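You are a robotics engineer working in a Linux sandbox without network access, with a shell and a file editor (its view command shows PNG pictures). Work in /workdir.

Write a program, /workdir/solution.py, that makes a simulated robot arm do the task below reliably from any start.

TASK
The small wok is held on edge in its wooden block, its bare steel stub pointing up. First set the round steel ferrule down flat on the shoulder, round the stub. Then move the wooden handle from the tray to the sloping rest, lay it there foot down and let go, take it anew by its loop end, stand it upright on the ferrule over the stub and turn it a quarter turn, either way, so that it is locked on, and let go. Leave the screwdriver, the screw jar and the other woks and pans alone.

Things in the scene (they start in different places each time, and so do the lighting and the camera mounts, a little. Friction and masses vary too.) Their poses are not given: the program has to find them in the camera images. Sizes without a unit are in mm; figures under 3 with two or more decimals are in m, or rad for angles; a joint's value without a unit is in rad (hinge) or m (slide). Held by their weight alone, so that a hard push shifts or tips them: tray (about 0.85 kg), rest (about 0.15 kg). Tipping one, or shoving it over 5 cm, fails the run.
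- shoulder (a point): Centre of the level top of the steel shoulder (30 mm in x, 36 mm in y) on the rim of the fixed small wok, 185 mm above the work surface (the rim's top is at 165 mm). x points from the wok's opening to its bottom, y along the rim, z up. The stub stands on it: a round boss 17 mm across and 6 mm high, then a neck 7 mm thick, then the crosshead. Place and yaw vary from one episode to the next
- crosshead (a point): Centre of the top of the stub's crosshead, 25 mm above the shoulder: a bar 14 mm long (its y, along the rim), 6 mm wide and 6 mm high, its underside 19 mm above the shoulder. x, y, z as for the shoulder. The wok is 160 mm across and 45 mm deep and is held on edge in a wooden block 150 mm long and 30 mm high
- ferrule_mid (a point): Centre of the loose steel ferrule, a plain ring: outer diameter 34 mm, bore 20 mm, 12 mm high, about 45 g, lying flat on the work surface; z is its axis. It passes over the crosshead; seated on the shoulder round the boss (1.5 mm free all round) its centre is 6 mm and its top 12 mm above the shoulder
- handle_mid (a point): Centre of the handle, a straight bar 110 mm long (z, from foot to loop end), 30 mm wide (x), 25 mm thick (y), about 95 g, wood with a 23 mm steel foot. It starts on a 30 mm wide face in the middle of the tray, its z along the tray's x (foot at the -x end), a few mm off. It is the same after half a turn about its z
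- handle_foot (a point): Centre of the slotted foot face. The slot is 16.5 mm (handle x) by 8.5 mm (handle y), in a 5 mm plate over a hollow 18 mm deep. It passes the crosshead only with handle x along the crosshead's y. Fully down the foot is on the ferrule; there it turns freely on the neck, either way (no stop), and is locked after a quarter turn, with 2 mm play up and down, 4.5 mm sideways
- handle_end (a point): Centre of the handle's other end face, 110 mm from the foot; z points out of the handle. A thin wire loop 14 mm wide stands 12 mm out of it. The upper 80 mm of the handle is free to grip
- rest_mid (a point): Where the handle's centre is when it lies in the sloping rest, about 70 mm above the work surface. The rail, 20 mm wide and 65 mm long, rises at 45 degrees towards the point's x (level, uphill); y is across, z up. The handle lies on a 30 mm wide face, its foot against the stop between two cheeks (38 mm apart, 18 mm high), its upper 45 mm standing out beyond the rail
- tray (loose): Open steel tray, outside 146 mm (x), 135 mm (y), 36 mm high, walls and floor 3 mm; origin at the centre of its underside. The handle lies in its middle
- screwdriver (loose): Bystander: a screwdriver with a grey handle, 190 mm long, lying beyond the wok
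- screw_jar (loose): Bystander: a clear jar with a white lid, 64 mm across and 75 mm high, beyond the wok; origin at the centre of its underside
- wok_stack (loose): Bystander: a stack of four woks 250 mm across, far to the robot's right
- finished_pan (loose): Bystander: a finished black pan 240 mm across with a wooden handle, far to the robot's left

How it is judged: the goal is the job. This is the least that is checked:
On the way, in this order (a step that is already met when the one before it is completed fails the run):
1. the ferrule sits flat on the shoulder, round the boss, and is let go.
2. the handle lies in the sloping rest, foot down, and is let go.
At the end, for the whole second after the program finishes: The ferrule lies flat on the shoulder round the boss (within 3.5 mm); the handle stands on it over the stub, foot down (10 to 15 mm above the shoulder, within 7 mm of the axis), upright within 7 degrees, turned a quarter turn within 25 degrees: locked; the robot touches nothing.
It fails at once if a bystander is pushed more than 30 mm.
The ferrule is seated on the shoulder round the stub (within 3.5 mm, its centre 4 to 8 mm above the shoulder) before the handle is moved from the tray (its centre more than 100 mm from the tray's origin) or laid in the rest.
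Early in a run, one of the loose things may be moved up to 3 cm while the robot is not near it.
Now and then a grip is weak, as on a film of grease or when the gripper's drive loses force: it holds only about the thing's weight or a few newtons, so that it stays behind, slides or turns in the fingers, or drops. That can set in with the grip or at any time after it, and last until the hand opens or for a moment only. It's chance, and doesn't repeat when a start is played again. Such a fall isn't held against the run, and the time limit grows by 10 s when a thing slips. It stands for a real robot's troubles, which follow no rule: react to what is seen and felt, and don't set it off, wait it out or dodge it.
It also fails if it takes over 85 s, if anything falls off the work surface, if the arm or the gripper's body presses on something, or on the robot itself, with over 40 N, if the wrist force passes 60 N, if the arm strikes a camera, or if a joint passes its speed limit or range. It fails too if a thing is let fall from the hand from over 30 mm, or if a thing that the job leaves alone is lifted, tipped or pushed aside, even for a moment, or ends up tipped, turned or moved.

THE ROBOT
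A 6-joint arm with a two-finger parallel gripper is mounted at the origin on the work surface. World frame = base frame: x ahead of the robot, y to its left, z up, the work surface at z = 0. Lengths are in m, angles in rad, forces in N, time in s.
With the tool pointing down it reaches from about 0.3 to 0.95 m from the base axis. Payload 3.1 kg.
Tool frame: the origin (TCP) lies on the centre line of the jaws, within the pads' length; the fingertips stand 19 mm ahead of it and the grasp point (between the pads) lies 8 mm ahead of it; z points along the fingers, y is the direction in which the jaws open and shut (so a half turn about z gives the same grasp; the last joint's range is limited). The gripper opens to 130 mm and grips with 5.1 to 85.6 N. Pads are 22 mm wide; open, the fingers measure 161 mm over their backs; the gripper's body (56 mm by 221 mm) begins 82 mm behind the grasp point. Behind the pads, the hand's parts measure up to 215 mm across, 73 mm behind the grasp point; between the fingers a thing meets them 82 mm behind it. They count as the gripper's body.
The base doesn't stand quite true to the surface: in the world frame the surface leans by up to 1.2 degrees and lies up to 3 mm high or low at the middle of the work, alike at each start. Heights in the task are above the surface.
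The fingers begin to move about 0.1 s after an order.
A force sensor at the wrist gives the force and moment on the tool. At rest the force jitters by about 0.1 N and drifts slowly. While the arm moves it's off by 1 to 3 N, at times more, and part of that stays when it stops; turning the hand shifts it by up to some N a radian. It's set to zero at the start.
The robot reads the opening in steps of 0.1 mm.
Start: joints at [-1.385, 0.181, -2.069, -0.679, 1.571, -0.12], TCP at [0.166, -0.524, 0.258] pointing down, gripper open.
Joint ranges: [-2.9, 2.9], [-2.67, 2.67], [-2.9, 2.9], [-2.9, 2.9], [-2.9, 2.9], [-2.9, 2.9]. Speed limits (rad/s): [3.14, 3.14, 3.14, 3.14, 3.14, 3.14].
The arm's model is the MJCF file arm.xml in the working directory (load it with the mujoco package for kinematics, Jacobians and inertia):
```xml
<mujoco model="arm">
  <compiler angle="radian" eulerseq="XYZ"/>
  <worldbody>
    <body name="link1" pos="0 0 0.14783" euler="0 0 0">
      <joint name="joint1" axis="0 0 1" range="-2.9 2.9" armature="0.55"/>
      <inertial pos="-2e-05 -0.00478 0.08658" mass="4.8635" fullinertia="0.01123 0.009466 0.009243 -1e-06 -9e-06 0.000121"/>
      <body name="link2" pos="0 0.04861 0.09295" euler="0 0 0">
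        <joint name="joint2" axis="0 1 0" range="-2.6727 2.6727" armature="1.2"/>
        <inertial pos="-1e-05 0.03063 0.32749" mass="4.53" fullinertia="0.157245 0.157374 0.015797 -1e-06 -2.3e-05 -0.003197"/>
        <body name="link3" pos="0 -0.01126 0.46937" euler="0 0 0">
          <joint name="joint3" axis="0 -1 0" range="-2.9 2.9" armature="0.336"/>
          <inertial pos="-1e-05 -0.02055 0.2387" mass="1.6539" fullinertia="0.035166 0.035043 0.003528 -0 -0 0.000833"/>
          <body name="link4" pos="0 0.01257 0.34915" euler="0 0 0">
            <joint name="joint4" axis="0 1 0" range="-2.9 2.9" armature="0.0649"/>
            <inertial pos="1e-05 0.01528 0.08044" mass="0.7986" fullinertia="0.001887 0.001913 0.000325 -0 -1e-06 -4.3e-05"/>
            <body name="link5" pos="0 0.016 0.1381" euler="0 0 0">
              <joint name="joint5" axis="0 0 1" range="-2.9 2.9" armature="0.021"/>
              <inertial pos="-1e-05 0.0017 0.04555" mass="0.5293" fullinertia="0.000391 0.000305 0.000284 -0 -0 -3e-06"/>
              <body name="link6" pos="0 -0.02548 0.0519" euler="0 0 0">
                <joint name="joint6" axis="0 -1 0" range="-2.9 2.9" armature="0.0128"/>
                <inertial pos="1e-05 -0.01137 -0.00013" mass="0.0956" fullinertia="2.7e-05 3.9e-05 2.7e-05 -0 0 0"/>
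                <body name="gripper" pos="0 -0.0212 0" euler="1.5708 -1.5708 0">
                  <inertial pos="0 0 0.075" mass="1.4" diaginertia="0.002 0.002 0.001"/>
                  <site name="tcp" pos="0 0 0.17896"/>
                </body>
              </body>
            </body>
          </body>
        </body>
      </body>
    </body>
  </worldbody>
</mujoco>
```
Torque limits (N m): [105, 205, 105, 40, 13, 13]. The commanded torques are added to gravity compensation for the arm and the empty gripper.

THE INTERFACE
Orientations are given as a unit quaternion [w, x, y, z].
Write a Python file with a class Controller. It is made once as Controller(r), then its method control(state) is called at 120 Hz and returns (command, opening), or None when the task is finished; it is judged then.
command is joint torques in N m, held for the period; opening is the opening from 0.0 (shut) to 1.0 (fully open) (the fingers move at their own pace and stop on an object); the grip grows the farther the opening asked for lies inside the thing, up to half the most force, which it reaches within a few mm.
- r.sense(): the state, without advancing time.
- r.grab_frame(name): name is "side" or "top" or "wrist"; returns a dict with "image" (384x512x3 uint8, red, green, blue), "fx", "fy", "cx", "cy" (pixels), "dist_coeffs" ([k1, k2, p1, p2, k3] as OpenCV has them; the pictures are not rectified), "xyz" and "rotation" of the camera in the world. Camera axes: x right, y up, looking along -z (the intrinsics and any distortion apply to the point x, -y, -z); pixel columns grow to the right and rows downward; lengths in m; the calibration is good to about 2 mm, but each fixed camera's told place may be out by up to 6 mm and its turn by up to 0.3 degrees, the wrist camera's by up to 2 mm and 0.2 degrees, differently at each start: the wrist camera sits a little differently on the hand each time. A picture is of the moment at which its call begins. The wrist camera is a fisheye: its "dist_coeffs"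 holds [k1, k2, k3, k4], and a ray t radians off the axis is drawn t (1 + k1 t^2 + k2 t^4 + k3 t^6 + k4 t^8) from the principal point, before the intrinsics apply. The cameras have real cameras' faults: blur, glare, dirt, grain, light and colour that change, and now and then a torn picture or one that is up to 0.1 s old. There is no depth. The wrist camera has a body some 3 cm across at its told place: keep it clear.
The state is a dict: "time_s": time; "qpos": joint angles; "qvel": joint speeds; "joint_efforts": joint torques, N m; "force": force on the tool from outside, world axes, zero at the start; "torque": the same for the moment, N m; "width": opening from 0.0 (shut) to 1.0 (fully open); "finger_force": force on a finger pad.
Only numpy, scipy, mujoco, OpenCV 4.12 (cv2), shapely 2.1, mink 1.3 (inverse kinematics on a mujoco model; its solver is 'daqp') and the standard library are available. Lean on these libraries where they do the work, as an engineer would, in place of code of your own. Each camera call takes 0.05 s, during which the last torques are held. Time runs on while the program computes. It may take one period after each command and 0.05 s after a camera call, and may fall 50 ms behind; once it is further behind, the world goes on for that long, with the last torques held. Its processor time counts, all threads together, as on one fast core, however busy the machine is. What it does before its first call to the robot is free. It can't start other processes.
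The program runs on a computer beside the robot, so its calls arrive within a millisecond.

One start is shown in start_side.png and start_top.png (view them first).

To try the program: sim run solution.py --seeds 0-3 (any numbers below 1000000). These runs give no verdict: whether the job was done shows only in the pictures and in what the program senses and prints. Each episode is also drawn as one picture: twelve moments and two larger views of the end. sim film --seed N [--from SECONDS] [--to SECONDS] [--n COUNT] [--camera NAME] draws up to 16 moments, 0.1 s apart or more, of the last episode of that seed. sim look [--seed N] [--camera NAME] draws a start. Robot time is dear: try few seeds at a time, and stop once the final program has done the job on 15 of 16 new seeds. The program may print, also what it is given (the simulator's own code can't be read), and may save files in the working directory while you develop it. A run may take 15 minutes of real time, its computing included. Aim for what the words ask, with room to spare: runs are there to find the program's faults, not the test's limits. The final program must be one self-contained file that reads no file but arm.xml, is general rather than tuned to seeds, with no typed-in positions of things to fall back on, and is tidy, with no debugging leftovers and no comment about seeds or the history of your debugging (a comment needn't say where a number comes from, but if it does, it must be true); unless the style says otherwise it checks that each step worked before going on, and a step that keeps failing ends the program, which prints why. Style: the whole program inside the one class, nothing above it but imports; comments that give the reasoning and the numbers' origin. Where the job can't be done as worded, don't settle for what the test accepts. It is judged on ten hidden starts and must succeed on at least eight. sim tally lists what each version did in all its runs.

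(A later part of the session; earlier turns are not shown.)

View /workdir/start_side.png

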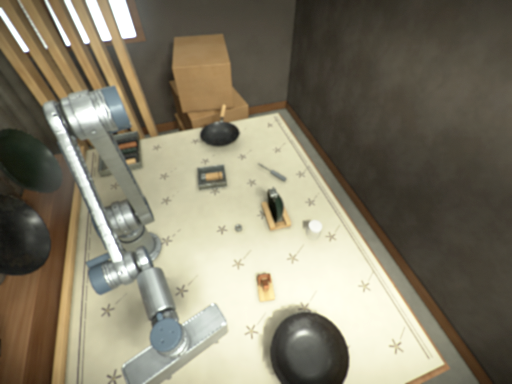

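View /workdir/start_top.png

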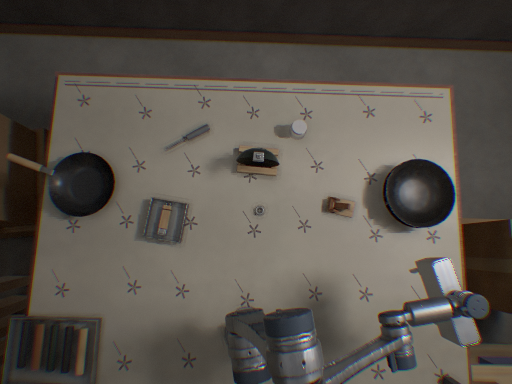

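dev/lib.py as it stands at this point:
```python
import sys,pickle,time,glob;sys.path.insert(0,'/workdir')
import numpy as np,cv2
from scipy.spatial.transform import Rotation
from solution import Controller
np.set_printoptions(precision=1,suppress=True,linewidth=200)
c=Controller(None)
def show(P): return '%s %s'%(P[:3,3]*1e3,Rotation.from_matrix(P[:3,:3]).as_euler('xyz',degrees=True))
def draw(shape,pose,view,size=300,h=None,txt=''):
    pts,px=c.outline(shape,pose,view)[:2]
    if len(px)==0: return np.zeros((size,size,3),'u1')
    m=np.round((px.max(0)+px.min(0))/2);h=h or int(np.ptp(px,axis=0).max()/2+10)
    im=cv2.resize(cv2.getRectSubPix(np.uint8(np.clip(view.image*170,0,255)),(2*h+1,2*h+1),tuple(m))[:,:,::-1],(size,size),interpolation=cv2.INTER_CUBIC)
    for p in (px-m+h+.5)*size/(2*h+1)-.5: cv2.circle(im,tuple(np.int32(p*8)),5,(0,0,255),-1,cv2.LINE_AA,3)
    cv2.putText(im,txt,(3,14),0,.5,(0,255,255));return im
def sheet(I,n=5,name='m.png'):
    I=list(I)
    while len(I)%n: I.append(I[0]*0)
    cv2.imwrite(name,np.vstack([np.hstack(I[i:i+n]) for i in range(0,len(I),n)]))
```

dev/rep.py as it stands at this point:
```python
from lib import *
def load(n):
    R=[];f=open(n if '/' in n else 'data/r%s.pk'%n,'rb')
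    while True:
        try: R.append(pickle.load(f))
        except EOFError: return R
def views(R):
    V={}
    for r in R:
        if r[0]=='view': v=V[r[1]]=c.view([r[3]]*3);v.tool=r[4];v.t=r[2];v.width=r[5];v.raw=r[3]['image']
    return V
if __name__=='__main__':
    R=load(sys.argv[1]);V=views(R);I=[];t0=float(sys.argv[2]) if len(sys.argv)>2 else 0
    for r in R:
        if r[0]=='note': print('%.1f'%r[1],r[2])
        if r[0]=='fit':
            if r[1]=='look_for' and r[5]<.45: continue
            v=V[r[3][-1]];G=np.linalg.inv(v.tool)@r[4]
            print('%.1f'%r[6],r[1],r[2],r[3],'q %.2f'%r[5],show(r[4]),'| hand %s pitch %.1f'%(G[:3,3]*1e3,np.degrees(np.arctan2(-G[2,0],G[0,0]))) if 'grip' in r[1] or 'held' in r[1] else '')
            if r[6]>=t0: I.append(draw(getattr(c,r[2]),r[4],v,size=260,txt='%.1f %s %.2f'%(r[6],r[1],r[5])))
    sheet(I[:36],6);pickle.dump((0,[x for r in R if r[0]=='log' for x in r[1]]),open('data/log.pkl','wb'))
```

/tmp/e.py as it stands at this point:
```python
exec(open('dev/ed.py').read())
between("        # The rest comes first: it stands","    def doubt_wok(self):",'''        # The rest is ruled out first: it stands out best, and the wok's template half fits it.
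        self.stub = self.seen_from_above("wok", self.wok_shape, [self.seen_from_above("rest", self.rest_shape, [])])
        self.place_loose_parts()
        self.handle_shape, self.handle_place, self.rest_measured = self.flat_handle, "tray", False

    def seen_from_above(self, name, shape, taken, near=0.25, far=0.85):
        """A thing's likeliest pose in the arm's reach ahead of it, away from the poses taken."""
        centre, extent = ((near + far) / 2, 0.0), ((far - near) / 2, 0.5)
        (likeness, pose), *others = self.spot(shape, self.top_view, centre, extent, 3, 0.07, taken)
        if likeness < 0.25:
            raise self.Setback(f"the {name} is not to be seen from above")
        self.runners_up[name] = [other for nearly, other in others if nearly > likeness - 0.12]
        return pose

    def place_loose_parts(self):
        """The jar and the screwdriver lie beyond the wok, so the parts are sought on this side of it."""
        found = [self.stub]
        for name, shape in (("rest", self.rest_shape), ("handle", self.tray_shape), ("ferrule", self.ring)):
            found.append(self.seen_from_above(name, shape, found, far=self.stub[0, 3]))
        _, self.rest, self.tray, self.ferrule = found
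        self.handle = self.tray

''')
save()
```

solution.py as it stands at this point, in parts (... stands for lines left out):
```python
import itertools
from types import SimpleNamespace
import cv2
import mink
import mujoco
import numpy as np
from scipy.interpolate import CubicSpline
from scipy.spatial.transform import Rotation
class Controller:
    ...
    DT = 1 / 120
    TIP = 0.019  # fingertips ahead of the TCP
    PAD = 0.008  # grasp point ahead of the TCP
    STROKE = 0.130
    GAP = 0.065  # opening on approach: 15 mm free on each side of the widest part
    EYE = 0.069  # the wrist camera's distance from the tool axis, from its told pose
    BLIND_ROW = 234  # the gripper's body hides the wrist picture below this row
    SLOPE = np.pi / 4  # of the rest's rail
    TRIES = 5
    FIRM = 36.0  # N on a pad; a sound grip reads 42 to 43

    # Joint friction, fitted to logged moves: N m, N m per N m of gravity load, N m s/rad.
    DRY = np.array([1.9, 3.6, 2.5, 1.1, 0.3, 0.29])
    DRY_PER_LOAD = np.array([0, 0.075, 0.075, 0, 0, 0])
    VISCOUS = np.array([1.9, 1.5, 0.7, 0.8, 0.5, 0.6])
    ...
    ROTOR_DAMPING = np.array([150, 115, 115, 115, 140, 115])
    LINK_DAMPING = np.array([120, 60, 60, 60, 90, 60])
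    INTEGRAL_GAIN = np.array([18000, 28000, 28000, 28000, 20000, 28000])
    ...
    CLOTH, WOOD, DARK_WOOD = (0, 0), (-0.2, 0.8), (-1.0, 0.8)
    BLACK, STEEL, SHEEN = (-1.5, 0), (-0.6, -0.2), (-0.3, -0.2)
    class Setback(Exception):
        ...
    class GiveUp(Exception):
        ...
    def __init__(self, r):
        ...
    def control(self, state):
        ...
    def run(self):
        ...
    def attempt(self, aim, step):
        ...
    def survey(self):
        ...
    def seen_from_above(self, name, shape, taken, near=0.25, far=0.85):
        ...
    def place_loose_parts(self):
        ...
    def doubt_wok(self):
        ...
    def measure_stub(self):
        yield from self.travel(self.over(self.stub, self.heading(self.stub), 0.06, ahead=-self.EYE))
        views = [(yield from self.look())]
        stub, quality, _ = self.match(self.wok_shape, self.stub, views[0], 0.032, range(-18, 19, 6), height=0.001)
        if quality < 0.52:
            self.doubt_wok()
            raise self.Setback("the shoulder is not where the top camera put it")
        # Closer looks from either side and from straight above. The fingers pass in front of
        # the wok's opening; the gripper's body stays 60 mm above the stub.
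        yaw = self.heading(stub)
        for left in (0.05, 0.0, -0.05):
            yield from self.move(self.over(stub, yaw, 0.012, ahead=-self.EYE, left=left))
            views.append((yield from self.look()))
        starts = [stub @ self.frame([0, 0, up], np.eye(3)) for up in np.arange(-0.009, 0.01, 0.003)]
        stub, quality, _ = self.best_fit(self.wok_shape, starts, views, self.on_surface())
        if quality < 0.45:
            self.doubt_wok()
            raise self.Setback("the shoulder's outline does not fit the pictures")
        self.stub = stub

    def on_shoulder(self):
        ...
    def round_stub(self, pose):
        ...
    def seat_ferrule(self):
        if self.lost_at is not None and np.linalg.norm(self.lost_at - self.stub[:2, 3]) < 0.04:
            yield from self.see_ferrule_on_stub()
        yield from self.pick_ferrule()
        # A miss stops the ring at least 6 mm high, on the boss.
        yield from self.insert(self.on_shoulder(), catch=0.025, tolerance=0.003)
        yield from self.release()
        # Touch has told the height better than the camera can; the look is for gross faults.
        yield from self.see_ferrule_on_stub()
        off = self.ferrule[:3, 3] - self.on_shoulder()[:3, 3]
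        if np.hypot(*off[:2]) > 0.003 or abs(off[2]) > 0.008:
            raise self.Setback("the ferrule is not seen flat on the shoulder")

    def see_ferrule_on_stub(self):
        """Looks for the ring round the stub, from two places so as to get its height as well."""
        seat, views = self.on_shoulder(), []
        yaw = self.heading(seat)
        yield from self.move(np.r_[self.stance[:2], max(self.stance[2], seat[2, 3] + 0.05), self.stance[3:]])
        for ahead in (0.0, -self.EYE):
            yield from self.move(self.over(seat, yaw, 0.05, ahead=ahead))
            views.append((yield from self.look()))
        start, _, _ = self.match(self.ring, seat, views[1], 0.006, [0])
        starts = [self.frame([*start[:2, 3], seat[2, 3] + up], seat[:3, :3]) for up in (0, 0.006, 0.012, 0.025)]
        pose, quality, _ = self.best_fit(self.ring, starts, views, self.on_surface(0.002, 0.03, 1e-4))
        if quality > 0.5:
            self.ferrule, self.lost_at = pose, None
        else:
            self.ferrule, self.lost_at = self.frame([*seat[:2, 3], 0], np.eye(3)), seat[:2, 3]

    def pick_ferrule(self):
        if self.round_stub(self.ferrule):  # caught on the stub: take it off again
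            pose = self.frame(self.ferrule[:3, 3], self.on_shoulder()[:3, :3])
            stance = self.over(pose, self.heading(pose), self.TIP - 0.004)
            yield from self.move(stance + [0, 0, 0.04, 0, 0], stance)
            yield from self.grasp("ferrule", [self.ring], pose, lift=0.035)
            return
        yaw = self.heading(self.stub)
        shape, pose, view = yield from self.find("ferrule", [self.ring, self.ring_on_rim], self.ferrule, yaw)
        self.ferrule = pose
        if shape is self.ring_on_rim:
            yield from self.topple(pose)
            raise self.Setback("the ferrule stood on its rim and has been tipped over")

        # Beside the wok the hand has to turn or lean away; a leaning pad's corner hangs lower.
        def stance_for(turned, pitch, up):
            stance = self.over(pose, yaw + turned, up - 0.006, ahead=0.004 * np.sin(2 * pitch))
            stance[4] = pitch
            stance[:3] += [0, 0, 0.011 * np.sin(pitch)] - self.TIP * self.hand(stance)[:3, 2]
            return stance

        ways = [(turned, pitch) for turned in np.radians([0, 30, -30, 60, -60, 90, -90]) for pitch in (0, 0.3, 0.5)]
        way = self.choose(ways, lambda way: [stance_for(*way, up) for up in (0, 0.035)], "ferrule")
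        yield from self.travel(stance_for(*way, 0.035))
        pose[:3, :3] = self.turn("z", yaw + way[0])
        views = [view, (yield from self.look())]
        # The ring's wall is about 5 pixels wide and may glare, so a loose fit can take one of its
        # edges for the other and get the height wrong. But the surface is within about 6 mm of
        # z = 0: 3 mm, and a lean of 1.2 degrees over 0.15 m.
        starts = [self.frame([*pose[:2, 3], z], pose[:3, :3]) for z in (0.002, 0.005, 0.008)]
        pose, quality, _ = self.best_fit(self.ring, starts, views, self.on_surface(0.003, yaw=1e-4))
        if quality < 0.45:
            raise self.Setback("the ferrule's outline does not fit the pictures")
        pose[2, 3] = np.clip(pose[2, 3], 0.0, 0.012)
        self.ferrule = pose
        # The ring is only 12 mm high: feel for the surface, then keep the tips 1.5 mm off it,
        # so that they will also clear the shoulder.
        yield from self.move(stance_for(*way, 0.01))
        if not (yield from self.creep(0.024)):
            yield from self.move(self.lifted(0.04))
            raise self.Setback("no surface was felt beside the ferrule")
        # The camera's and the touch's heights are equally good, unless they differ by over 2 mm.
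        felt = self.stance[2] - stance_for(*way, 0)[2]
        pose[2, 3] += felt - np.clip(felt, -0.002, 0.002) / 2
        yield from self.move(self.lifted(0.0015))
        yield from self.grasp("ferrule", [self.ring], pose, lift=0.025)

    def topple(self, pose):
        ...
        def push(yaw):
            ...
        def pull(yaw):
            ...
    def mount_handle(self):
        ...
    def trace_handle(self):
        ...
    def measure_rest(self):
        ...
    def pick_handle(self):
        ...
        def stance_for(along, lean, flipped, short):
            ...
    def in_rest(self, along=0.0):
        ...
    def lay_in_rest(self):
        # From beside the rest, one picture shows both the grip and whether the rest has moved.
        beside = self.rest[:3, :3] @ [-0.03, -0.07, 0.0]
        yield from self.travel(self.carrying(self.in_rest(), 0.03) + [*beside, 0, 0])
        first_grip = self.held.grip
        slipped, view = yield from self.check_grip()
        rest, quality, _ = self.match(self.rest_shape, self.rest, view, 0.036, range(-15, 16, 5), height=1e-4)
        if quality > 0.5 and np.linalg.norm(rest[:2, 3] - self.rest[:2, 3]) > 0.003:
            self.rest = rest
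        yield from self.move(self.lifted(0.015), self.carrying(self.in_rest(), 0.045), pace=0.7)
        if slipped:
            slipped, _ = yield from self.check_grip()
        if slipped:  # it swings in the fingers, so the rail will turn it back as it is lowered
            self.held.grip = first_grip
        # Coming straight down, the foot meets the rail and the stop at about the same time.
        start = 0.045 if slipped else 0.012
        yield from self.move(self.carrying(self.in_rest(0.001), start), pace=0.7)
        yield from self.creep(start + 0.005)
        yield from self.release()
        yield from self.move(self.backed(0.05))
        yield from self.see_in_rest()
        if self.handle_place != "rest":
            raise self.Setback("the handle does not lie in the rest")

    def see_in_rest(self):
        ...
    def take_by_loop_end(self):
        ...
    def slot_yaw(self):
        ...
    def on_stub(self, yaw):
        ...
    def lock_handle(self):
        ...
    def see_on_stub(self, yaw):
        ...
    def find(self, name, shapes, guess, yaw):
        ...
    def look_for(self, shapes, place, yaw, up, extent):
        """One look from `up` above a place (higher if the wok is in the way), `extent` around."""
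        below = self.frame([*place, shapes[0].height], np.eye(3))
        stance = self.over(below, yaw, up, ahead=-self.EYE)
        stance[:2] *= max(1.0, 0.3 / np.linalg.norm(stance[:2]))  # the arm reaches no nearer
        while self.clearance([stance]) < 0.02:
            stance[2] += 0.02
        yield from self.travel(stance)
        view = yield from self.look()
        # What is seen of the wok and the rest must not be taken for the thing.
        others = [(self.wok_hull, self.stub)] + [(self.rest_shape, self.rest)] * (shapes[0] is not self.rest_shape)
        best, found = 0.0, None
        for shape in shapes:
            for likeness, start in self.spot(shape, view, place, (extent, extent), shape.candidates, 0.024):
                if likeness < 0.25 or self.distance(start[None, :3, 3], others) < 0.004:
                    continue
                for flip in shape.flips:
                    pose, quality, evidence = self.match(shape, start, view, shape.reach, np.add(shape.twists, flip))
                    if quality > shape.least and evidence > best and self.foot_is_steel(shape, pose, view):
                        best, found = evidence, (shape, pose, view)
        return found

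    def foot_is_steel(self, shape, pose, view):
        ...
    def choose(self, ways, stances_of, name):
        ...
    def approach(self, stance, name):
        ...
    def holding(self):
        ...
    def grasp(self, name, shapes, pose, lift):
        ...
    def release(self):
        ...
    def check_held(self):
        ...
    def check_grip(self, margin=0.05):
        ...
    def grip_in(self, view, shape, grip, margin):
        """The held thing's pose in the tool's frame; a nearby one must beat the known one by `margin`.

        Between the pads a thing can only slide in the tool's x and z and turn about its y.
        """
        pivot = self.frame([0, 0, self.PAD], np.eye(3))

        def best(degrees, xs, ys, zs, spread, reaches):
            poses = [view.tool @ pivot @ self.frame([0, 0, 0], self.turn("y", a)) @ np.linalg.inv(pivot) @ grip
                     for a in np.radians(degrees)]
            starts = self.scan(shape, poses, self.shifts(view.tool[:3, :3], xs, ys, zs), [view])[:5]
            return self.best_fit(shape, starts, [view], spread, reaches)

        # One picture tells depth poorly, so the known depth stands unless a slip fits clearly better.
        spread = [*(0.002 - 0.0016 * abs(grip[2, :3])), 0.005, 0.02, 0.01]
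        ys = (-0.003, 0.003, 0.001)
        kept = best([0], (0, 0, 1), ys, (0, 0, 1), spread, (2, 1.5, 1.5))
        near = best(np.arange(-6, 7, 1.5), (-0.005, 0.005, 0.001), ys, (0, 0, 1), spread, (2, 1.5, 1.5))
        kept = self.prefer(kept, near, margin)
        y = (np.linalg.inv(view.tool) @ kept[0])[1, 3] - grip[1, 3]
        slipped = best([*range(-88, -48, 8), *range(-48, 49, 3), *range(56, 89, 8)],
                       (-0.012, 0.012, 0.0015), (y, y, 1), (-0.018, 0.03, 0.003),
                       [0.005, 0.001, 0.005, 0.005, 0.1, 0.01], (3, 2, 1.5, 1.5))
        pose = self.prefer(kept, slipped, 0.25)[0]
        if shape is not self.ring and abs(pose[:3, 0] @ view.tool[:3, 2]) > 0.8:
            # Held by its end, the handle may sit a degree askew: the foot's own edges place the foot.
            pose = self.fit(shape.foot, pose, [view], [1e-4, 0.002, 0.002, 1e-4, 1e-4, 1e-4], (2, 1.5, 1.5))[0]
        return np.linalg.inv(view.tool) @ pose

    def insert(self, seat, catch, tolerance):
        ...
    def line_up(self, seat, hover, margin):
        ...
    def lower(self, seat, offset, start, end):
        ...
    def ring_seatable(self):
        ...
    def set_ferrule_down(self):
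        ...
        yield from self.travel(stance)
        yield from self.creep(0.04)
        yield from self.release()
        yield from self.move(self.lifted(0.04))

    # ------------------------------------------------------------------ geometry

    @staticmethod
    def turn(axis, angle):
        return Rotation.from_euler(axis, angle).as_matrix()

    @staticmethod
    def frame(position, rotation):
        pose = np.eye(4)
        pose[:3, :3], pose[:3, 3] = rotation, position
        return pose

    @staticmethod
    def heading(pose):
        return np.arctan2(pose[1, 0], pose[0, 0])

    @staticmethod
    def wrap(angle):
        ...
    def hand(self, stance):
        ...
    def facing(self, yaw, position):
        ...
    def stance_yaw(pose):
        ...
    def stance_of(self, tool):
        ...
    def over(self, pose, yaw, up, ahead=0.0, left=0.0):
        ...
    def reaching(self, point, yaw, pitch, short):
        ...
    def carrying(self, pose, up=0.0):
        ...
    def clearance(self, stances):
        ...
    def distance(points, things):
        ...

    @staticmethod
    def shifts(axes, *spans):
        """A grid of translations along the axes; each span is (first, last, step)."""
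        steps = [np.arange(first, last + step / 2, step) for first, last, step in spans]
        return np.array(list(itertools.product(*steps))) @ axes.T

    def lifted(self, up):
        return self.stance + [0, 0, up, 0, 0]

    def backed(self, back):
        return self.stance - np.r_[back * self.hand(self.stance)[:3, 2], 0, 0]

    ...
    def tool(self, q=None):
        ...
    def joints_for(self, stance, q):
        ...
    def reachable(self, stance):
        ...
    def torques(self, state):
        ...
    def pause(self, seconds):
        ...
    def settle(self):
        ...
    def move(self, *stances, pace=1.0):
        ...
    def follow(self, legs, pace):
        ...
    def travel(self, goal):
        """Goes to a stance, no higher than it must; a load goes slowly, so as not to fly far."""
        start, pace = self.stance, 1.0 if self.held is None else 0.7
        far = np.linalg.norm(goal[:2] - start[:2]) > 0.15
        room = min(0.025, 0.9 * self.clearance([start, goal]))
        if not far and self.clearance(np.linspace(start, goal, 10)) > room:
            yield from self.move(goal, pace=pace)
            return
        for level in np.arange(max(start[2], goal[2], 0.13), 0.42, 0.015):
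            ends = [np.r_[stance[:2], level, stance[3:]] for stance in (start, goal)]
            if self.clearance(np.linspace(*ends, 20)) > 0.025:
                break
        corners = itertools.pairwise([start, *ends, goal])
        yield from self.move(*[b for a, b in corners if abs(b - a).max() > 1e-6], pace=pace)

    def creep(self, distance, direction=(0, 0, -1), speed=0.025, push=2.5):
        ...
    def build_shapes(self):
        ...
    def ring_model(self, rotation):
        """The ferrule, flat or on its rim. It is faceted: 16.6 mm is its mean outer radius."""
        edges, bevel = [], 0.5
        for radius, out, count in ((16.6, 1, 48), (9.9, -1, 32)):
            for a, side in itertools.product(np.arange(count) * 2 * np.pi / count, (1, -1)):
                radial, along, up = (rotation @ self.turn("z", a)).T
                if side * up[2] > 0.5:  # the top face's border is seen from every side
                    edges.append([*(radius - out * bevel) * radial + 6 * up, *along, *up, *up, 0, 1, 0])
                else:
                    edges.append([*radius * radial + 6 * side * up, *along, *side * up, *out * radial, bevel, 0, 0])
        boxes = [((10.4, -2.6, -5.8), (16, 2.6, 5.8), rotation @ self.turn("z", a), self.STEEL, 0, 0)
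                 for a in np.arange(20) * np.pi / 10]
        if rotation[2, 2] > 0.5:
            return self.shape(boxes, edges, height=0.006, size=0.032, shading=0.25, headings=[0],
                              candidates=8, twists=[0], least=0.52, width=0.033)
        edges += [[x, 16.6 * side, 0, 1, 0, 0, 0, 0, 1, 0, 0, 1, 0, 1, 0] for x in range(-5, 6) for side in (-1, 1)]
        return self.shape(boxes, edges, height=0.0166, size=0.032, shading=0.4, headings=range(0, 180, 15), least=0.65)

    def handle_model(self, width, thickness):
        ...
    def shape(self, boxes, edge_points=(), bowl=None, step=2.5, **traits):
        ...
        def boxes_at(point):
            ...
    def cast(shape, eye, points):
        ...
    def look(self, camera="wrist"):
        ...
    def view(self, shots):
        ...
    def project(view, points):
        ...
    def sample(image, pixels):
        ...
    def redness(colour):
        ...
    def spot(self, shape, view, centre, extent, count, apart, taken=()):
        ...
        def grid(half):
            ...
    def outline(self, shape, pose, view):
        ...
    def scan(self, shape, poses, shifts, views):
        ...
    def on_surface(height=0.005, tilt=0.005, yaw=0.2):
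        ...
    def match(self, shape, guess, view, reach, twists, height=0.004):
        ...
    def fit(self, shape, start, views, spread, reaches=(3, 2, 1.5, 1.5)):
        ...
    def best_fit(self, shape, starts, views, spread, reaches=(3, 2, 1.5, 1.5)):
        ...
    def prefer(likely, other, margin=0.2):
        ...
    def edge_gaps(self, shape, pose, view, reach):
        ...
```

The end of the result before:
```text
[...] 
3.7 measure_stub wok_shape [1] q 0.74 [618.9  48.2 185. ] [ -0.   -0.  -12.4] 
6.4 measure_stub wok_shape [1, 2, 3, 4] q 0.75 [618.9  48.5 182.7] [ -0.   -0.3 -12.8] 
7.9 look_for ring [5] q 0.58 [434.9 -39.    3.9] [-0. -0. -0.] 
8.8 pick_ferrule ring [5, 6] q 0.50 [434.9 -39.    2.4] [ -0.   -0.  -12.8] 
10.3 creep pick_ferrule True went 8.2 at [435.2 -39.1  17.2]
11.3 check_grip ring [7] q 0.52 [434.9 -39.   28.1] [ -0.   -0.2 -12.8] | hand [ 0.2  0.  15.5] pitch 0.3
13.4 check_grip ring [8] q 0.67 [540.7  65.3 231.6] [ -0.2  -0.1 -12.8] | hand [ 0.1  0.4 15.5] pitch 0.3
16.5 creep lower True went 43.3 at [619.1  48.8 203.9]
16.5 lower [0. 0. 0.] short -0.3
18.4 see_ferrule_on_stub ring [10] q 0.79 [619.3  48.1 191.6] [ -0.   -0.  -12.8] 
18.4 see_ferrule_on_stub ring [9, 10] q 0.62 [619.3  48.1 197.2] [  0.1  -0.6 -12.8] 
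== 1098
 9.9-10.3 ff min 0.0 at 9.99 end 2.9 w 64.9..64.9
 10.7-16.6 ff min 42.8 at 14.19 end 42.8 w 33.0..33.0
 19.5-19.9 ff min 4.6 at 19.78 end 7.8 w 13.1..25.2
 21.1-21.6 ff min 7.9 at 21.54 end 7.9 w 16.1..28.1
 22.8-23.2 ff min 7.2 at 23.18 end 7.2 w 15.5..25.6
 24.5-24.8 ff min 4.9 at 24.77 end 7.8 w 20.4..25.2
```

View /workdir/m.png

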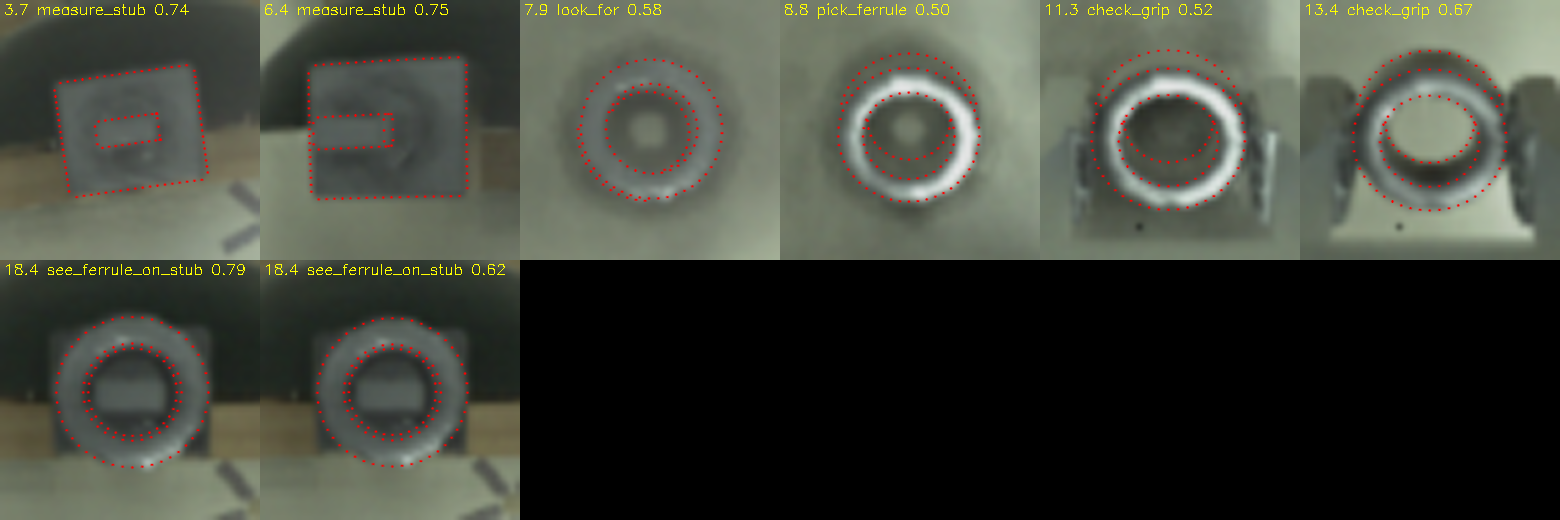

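```bash
cd /workdir && cat > dev/dry.py <<'E'
from lib import *
from types import SimpleNamespace as NS
import io,contextlib,collections
class D(Controller):
    def truth(s,shape):
        who=[sys._getframe(i).f_code.co_name for i in (2,3)]
        if shape is s.wok_shape: return s.T['wok']
        if shape is s.rest_shape: return s.T['rest']
        if shape is s.ring: return s.on_shoulder() if 'see_ferrule_on_stub' in who else s.T['ring']
        if 'see_in_rest' in who: return s.in_rest()
        if 'see_on_stub' in who: return s.on_stub(s.stance[3])
        return s.T['tray']
    def look(s,cam='wrist'):
        return None;yield
    def spot(s,shape,*a,**k): return [(.9,s.truth(shape).copy())]
    def match(s,shape,*a,**k): return s.truth(shape).copy(),.9,50
    def best_fit(s,shape,*a,**k): return s.truth(shape).copy(),.9,50
    def fit(s,shape,*a,**k): return s.truth(shape).copy(),.9
    def scan(s,shape,poses,*a): return poses
    def foot_is_steel(s,*a): return True
    def grip_in(s,v,sh,g,m): return g
    def pause(s,t):
        return;yield
    def holding(s): return s.held is not None
    def grasp(s,name,shapes,pose,lift):
        s.state['width']=shapes[0].width/.13;yield from super().grasp(name,shapes,pose,lift)
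    def creep(s,d,direction=(0,0,-1),**k):
        who=sys._getframe(1).f_code.co_name;d=dict(pick_ferrule=.01,approach=d,lay_in_rest=d-.005,lower=d-.006,lock_handle=0)[who]
        s.stance=s.stance+np.r_[np.array(direction)*d,0,0];s.q_ref=s.joints_for(s.stance,s.q_ref);yield
        return who!='approach'
d=D(None);d.DT=1/15;rng=np.random.default_rng(1);U=rng.uniform;N=int(sys.argv[1]);fails=collections.Counter();M=[];TT=[]
for i in range(N):
    P=lambda x,y,z,a:d.frame([U(*x),U(*y),z],d.turn('z',np.radians(U(*a))))
    d.T=dict(wok=P((.575,.645),(-.02,.1),.185,(-22,22)),rest=P((.335,.48),(-.36,-.22),.07,(-145,-95)),tray=P((.35,.5),(.25,.36),.0155,(-32,32)),ring=P((.385,.48),(-.13,.13),.006,(0,0)))
    d.held=None;d.lost_at=None;d.runners_up={};d.q_ref=np.array([-1.385,0.181,-2.069,-0.679,1.571,-0.12]);d.state=dict(time_s=0,qpos=d.q_ref,finger_force=43,width=.5);d.stance=d.stance_of(d.tool());Q=[];job=d.run()
    try:
        with contextlib.redirect_stdout(io.StringIO()) as o:
            for _ in job: Q.append(d.q_ref.copy())
        M.append(abs(np.array(Q)).max(0));TT.append(len(Q)*d.DT)
        if 'trying' in o.getvalue(): print(o.getvalue())
    except d.GiveUp as e:
        import traceback;w='>'.join(f.name for f in traceback.extract_tb(e.__traceback__)[3:-2]);fails[w]+=1
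        if fails[w]<3: print(w,e,np.round(d.arm.q,2).tolist(),{k:np.round(p[:2,3],2).tolist()+[round(np.degrees(d.heading(p)))] for k,p in d.T.items() if k in('rest','tray','ring')})
print(fails,'max |q|',np.round(np.max(M,0),2).tolist(),'motion time %.1f max %.1f'%(np.mean(TT),max(TT)))
E
time python dev/dry.py 200
```

```bash
cd /workdir && cat > dev/t34.py <<'E'
from rep import *
ids='7151 0227 4306 3952 7690 8902 2114 2066 4188 9978 9558 2862 0280 8837 3516 7973 7301 6398 8342 4850 4302 6671 4075 9048 6068 8422 8311 9984 1098'.split()
bf=c.best_fit;Q=[]
def spy(*a,**k): r=bf(*a,**k);Q.append(r);return r
for n in ids:
    R=load(n);V=views(R);F=[r for r in R if r[0]=='fit' and r[2]=='ring'];f=[r for r in F if r[1]=='pick_ferrule'][0];v=V[f[3][0]];p=f[4][:2,3]
    c.best_fit=bf;A=[c.match(c.ring,s,v,.008,[0]) for l,s in c.spot(c.ring,v,p,(.07,.07),8,.024) if l>.25]
    t=[a for a in A if np.linalg.norm(a[0][:2,3]-p)<.004];o=[a for a in A if np.linalg.norm(a[0][:2,3]-p)>.012] or [(0,0,0)]
    out='%s true q%.2f ev%3.0f false q%.2f ev%3.0f pick %.2f |'%(n,max(a[1] for a in t),max(a[2] for a in t),max(a[1] for a in o),max(a[2] for a in o),f[5])
    c.best_fit=spy
    for f in [r for r in F if r[1] in('check_grip','check_held')][:2]:
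        v=V[f[3][0]];Q.clear();c.grip_in(v,c.ring,np.linalg.inv(v.tool)@f[4],.05);k=c.prefer(Q[0],Q[1],.05);g=np.linalg.inv(k[0])@Q[2][0];out+=' slip m %5.2f dz %3.0f a %3.0f'%((Q[2][2]-k[2])/(abs(k[2])+15),g[2,3]*1e3,np.degrees(g[0,2]))
    f=[r for r in F if r[1]=='see_ferrule_on_stub' and len(r[3])==2];w=[r for r in R if r[0]=='fit' and r[2]=='wok_shape'][1][4]
    if f: f=f[-1];m=[r for r in F if r[3]==f[3][1:]];out+=' | on stub q%.2f %s single q%.2f'%(f[5],(f[4]-w)[:3,3]*1e3-[0,0,6],m[0][5] if m else 0)
    print(out)
E
python dev/t34.py
```

```text
seat_ferrule>pick_ferrule>find>look_for>travel>move the stance [ 0.3  0.1  0.1 -0.3  0. ] is out of the arm's reach [0.06, 0.38, -2.87, -1.68, 1.57, 0.33] {'rest': [0.47, -0.32, -124], 'tray': [0.47, 0.3, 3], 'ring': [0.39, 0.07, 0]}
seat_ferrule>pick_ferrule>find>look_for>travel>move the stance [ 0.3  0.   0.1 -0.1  0. ] is out of the arm's reach [-0.17, 0.51, -2.87, -1.8, 1.57, -0.02] {'rest': [0.4, -0.34, -125], 'tray': [0.38, 0.28, 16], 'ring': [0.41, -0.0, 0]}
mount_handle>lay_in_rest>travel>move the stance [ 0.3 -0.1  0.1 -1.1  0.1] is out of the arm's reach [-0.3, 0.28, -2.86, -1.63, 1.51, 0.76] {'rest': [0.34, -0.27, -102], 'tray': [0.44, 0.28, 22], 'ring': [0.43, 0.0, 0]}
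mount_handle>lay_in_rest>travel>move the stance [ 0.3 -0.1  0.1 -1.2  0.1] is out of the arm's reach [-0.4, 0.28, -2.85, -1.62, 1.51, 0.78] {'rest': [0.34, -0.35, -97], 'tray': [0.45, 0.35, -10], 'ring': [0.46, -0.11, 0]}
mount_handle>pick_handle>find>look_for>travel>move the stance [ 0.3 -0.1  0.1 -1.3  0. ] is out of the arm's reach [-0.43, 0.17, -2.9, -1.49, 1.57, 0.87] {'rest': [0.34, -0.32, -106], 'tray': [0.35, 0.27, -12], 'ring': [0.44, -0.04, 0]}
mount_handle>pick_handle>find>look_for>travel>move the stance [ 0.3 -0.1  0.1 -1.4  0. ] is out of the arm's reach [-0.4, 0.17, -2.87, -1.47, 1.57, 1.0] {'rest': [0.34, -0.33, -114], 'tray': [0.37, 0.3, -13], 'ring': [0.41, -0.07, 0]}
Counter({'seat_ferrule>pick_ferrule>find>look_for>travel>move': 54, 'mount_handle>lay_in_rest>travel>move': 10, 'mount_handle>pick_handle>find>look_for>travel>move': 3}) max |q| [1.38, 0.77, 2.85, 2.1, 2.36, 2.21] motion time 30.6 max 33.9

real	0m16.266s
user	0m16.789s
sys	0m0.072s
```

```text
7151 true q0.67 ev 20 false q0.31 ev -1 pick 0.75 | slip m  0.01 dz   1 a   1 slip m  0.01 dz   0 a  -1
0227 true q0.80 ev 30 false q0.22 ev -6 pick 0.73 | slip m  0.01 dz  -1 a   0 slip m  0.03 dz  -2 a   1
4306 true q0.76 ev 27 false q0.00 ev  0 pick 0.76 | slip m  0.04 dz   1 a   2 slip m  0.02 dz   2 a   0
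3952 true q0.74 ev 25 false q0.28 ev -1 pick 0.69 | slip m  0.02 dz   0 a   1 slip m  0.03 dz   2 a  -1
7690 true q0.77 ev 30 false q0.00 ev  0 pick 0.74 | slip m  0.01 dz  -2 a   1 slip m -0.01 dz  -2 a   0
8902 true q0.64 ev 19 false q0.26 ev -2 pick 0.59 | slip m  0.02 dz   0 a   1 slip m  0.02 dz   2 a   1
2114 true q0.83 ev 32 false q0.32 ev  0 pick 0.73 | slip m -0.00 dz  -5 a   2 slip m  0.01 dz   1 a  -0
2066 true q0.68 ev 22 false q0.00 ev  0 pick 0.68 | slip m -0.01 dz -10 a  37 slip m  0.02 dz   0 a   0
4188 true q0.67 ev 23 false q0.00 ev  0 pick 0.65 | slip m -0.00 dz   0 a  -0 slip m -0.00 dz  -0 a   0
9978 true q0.69 ev 24 false q0.00 ev  0 pick 0.66 | slip m  0.03 dz  -1 a  -2 slip m -0.25 dz -17 a  27
9558 true q0.75 ev 28 false q0.00 ev  0 pick 0.62 | slip m  0.07 dz -10 a  37 slip m  0.01 dz  -1 a  -0
2862 true q0.76 ev 31 false q0.00 ev  0 pick 0.75 | slip m -0.01 dz  -0 a   1 slip m  0.00 dz  -0 a  -0
0280 true q0.82 ev 32 false q0.00 ev-19 pick 0.75 | slip m  0.02 dz  -1 a   1 slip m  0.00 dz  -1 a   0
8837 true q0.76 ev 23 false q0.00 ev  0 pick 0.78 | slip m  0.01 dz  -1 a   1 slip m -0.02 dz  -3 a   1
3516 true q0.68 ev 27 false q0.29 ev -1 pick 0.72 | slip m  0.02 dz  -1 a   0 slip m  0.04 dz   2 a  -0
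7973 true q0.75 ev 30 false q0.00 ev  0 pick 0.61 | slip m  0.02 dz  -1 a   1 slip m  0.01 dz  -1 a   1
7301 true q0.73 ev 27 false q0.00 ev  0 pick 0.75 | slip m  0.01 dz  -1 a   1 slip m  0.00 dz  -1 a   0 | on stub q0.68 [ 0.6 -0.5  0.5] single q0.69
6398 true q0.81 ev 31 false q0.12 ev-13 pick 0.66 | slip m  0.03 dz  -1 a   0 slip m -0.02 dz  -2 a  -0 | on stub q0.61 [ 0.1 -0.5  0.6] single q0.76
8342 true q0.80 ev 31 false q0.04 ev-17 pick 0.69 | slip m  0.01 dz  -0 a   1 slip m  0.02 dz  -1 a   0 | on stub q0.68 [ 0.3 -0.1  0.6] single q0.82
4850 true q0.70 ev 21 false q0.00 ev  0 pick 0.66 | slip m -0.01 dz  -2 a  -1 slip m  0.03 dz  -2 a  -1 | on stub q0.70 [0.6 0.2 0.8] single q0.77
4302 true q0.77 ev 27 false q0.00 ev  0 pick 0.74 | slip m  0.03 dz   0 a   1 slip m  0.01 dz  -0 a  -1 | on stub q0.69 [0.9 0.1 1.4] single q0.78
6671 true q0.76 ev 27 false q0.00 ev  0 pick 0.73 | slip m  0.00 dz  -0 a   0 slip m  0.02 dz   1 a  -0 | on stub q0.70 [0.8 0.3 1.4] single q0.85
4075 true q0.84 ev 31 false q0.00 ev  0 pick 0.80 | slip m  0.05 dz   2 a   1 slip m -0.00 dz   1 a  -1 | on stub q0.74 [ 0.9 -0.2  1.6] single q0.80
9048 true q0.73 ev 27 false q0.28 ev -2 pick 0.73 | slip m  0.02 dz  -1 a   1 slip m  0.02 dz   0 a   0 | on stub q0.67 [ 0.3  0.5 -0.1] single q0.88
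6068 true q0.84 ev 32 false q0.01 ev-20 pick 0.82 | slip m  0.13 dz  -5 a   1 slip m  0.01 dz  -2 a  -0 | on stub q0.75 [ 0.4  0.3 -0.3] single q0.86
8422 true q0.69 ev 28 false q0.00 ev  0 pick 0.68 | slip m  0.01 dz  -1 a   1 slip m  0.01 dz  -1 a  -1 | on stub q0.69 [0.3 0.2 1.2] single q0.78
8311 true q0.76 ev 28 false q0.20 ev -6 pick 0.64 | slip m  0.19 dz   4 a  15 slip m  0.00 dz  -1 a  -0 | on stub q0.67 [0.5 0.5 0.1] single q0.72
9984 true q0.78 ev 28 false q0.24 ev -6 pick 0.61 | slip m  0.03 dz  -1 a   1 slip m  0.03 dz  -1 a  -0 | on stub q0.57 [-0.   0.2  0. ] single q0.85
1098 true q0.60 ev 20 false q0.22 ev -6 pick 0.50 | slip m  0.09 dz -27 a  -9 slip m  0.05 dz -16 a  22 | on stub q0.62 [ 0.4 -0.4  8.5] single q0.79
```

```bash
cd /workdir && cp solution.py dev/v21.py && cat > /tmp/e.py <<'E'
exec(open('dev/ed.py').read())
rep('''    SLOPE = np.pi / 4''','''    NEAR = 0.37  # from the base axis; low down, the elbow's range ends at about 0.34
    SLOPE = np.pi / 4''')
rep('''        stance = self.over(below, yaw, up, ahead=-self.EYE)
        stance[:2] *= max(1.0, 0.3 / np.linalg.norm(stance[:2]))  # the arm reaches no nearer
''','''        stance = self.kept_out(self.over(below, yaw, up, ahead=-self.EYE), self.NEAR)
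''')
rep('''    def lifted(self, up):''','''    @staticmethod
    def kept_out(stance, radius):
        """The stance, moved out to a radius from the base axis if it is nearer."""
        return np.r_[stance[:2] * max(1.0, radius / np.linalg.norm(stance[:2])), stance[2:]]

    def lifted(self, up):''')
between("        for level in np.arange(max(start[2], goal[2], 0.13)","    def creep(",'''        # The level leg bends round the base, leaving the elbow room for a leaning hand.
        radii = np.linspace(np.hypot(*start[:2]), np.hypot(*goal[:2]), 19).clip(max=self.NEAR + 0.05)
        across = np.array([*map(self.kept_out, np.linspace(start, goal, 19), radii)])
        for level in np.arange(max(start[2], goal[2], 0.13), 0.42, 0.015):
            across[:, 2] = level
            if self.clearance(across) > 0.025:
                break
        legs = [np.linspace(start, across[0], 7), across[::3], np.linspace(across[-1], goal, 7)]
        yield from self.follow([leg for leg in legs if abs(leg[-1] - leg[0]).max() > 1e-6], pace)

''')
between("        beside = self.rest[:3, :3] @","        first_grip = ",'''        above = self.carrying(self.in_rest(), 0.03)
        sides = [above + [*self.rest[:3, :3] @ [-0.03, left, 0.0], 0, 0] for left in (-0.07, 0.07)]
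        yield from self.travel(max(sides, key=lambda side: min(np.hypot(*side[:2]), self.NEAR + 0.02)))
''')
rep('''        # From beside the rest, one picture shows both the grip and whether the rest has moved.
''','''        # From beside the rest (on the base's side, if the elbow has room there), one picture shows
        # both the grip and whether the rest has moved.
''')
# ring checks
between("        starts = [self.frame([*start[:2, 3], seat[2, 3] + up]","            self.ferrule, self.lost_at = pose, None",'''        starts = [self.frame([*start[:2, 3], seat[2, 3] + up], seat[:3, :3]) for up in (0, 0.006, 0.012, 0.025)]
        seated, raised = (self.best_fit(self.ring, some, views, self.on_surface(0.002, 0.03, 1e-4))
                          for some in (starts[:1], starts[1:]))
        pose, quality, _ = self.prefer(seated, raised)
        if quality > 0.42:
''')
rep('''        # Touch has told the height better than the camera can; the look is for gross faults.
''','''        # Touch has told the height; under glare the camera's can be 10 mm out, so the look is for
        # gross faults, such as a ring left on the crosshead.
''')
rep("abs(off[2]) > 0.008:","abs(off[2]) > 0.015:")
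between("            pose = self.frame(self.ferrule[:3, 3], self.on_shoulder()[:3, :3])","            yield from self.move(stance + [0, 0, 0.04",'''            pose = self.frame(self.ferrule[:3, 3], self.on_shoulder()[:3, :3])
            stance = self.over(pose, self.heading(pose), 0.0)
            stance[2] = self.stub[2, 3] + 0.003 + self.TIP  # so low, the pads meet it at any height
''')
rep('''        if quality < 0.45:
            raise self.Setback("the ferrule's outline''','''        if quality < 0.38:
            raise self.Setback("the ferrule's outline''')
rep("twists=[0], least=0.52, width","twists=[0], width")
rep("        pose = self.prefer(kept, slipped, 0.25)[0]\n","        pose = self.prefer(kept, slipped, 0.5 if shape is self.ring else 0.25)[0]  # glints mimic a tilted ring\n")
save()
E
python /tmp/e.py; awk 'length>120{print FNR": "length}' solution.py; python dev/dry.py 400
cat > dev/t35.py <<'E'
from rep import *
for n in '7301 6398 8342 4850 4302 6671 4075 9048 6068 8422 8311 9984 1098'.split():
    R=load(n);V=views(R);f=[r for r in R if r[0]=='fit' and r[1]=='see_ferrule_on_stub' and len(r[3])==2][-1];c.stub=[r for r in R if r[0]=='fit' and r[2]=='wok_shape'][1][4]
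    it=iter([V[k] for k in f[3]])
    def look(): return next(it);yield
    c.look=look;c.move=lambda *a:iter(());c.stance=np.zeros(5);c.lost_at=None;list(c.see_ferrule_on_stub());print(n,(c.ferrule-c.on_shoulder())[:3,3]*1e3,c.lost_at)
# ring: is a true tilt still detected?
bf=c.best_fit;Q=[];M=[];piv=c.frame([0,0,.014],np.eye(3))
def spy(*a,**k): r=bf(*a,**k);Q.append(r);return r
c.best_fit=spy
for n in '7301 6398 8342 4850 4302 6671 4075 9048 6068 8422 8311 9984 1098'.split():
    R=load(n);V=views(R);f=[r for r in R if r[0]=='fit' and r[1]=='check_grip'][1];v=V[f[3][0]];m=[]
    for a in (-.5,.5):
        Q.clear();c.grip_in(v,c.ring,piv@c.frame([0,0,0],c.turn('y',a))@np.linalg.inv(piv)@np.linalg.inv(v.tool)@f[4],.05);k=c.prefer(Q[0],Q[1],.05);m.append('%.2f'%((Q[2][2]-k[2])/(abs(k[2])+15)))
    M.append(m)
print(M)
E
python dev/t35.py
```

```text
mount_handle>lay_in_rest>travel the stance [ 0.3 -0.3  0.1 -1.7  0.3] is out of the arm's reach [-0.78, 0.63, -2.85, -2.11, 1.29, 0.93] {'rest': [0.34, -0.33, -100], 'tray': [0.46, 0.28, 18], 'ring': [0.47, 0.12, 0]}
mount_handle>lay_in_rest>travel the stance [ 0.3 -0.3  0.1 -1.7  0.3] is out of the arm's reach [-0.74, 0.67, -2.85, -2.15, 1.28, 0.94] {'rest': [0.35, -0.32, -98], 'tray': [0.44, 0.29, 21], 'ring': [0.42, 0.05, 0]}
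Counter({'mount_handle>lay_in_rest>travel': 2}) max |q| [1.39, 0.83, 2.83, 2.22, 2.36, 2.21] motion time 30.6 max 34.5
7301 [ 0.6 -0.5  0.5] None
6398 [ 0.1 -0.5  0.6] None
8342 [ 0.3 -0.1  0.6] None
4850 [0.6 0.2 0.8] None
4302 [0.9 0.1 1.4] None
6671 [0.8 0.3 1.4] None
4075 [ 0.9 -0.2  1.6] None
9048 [ 0.3  0.5 -0.1] None
6068 [ 0.4  0.3 -0.3] None
8422 [0.3 0.2 1.2] None
8311 [0.5 0.5 0.1] None
9984 [-0.   0.2  0. ] None
1098 [ 0.3 -0.2  2. ] None
[['0.43', '1.23'], ['0.39', '0.74'], ['0.65', '1.73'], ['0.34', '0.46'], ['0.39', '1.08'], ['0.36', '1.00'], ['0.37', '0.90'], ['0.66', '1.15'], ['0.46', '0.71'], ['0.52', '1.06'], ['0.22', '0.43'], ['0.50', '1.48'], ['0.30', '0.86']]
```

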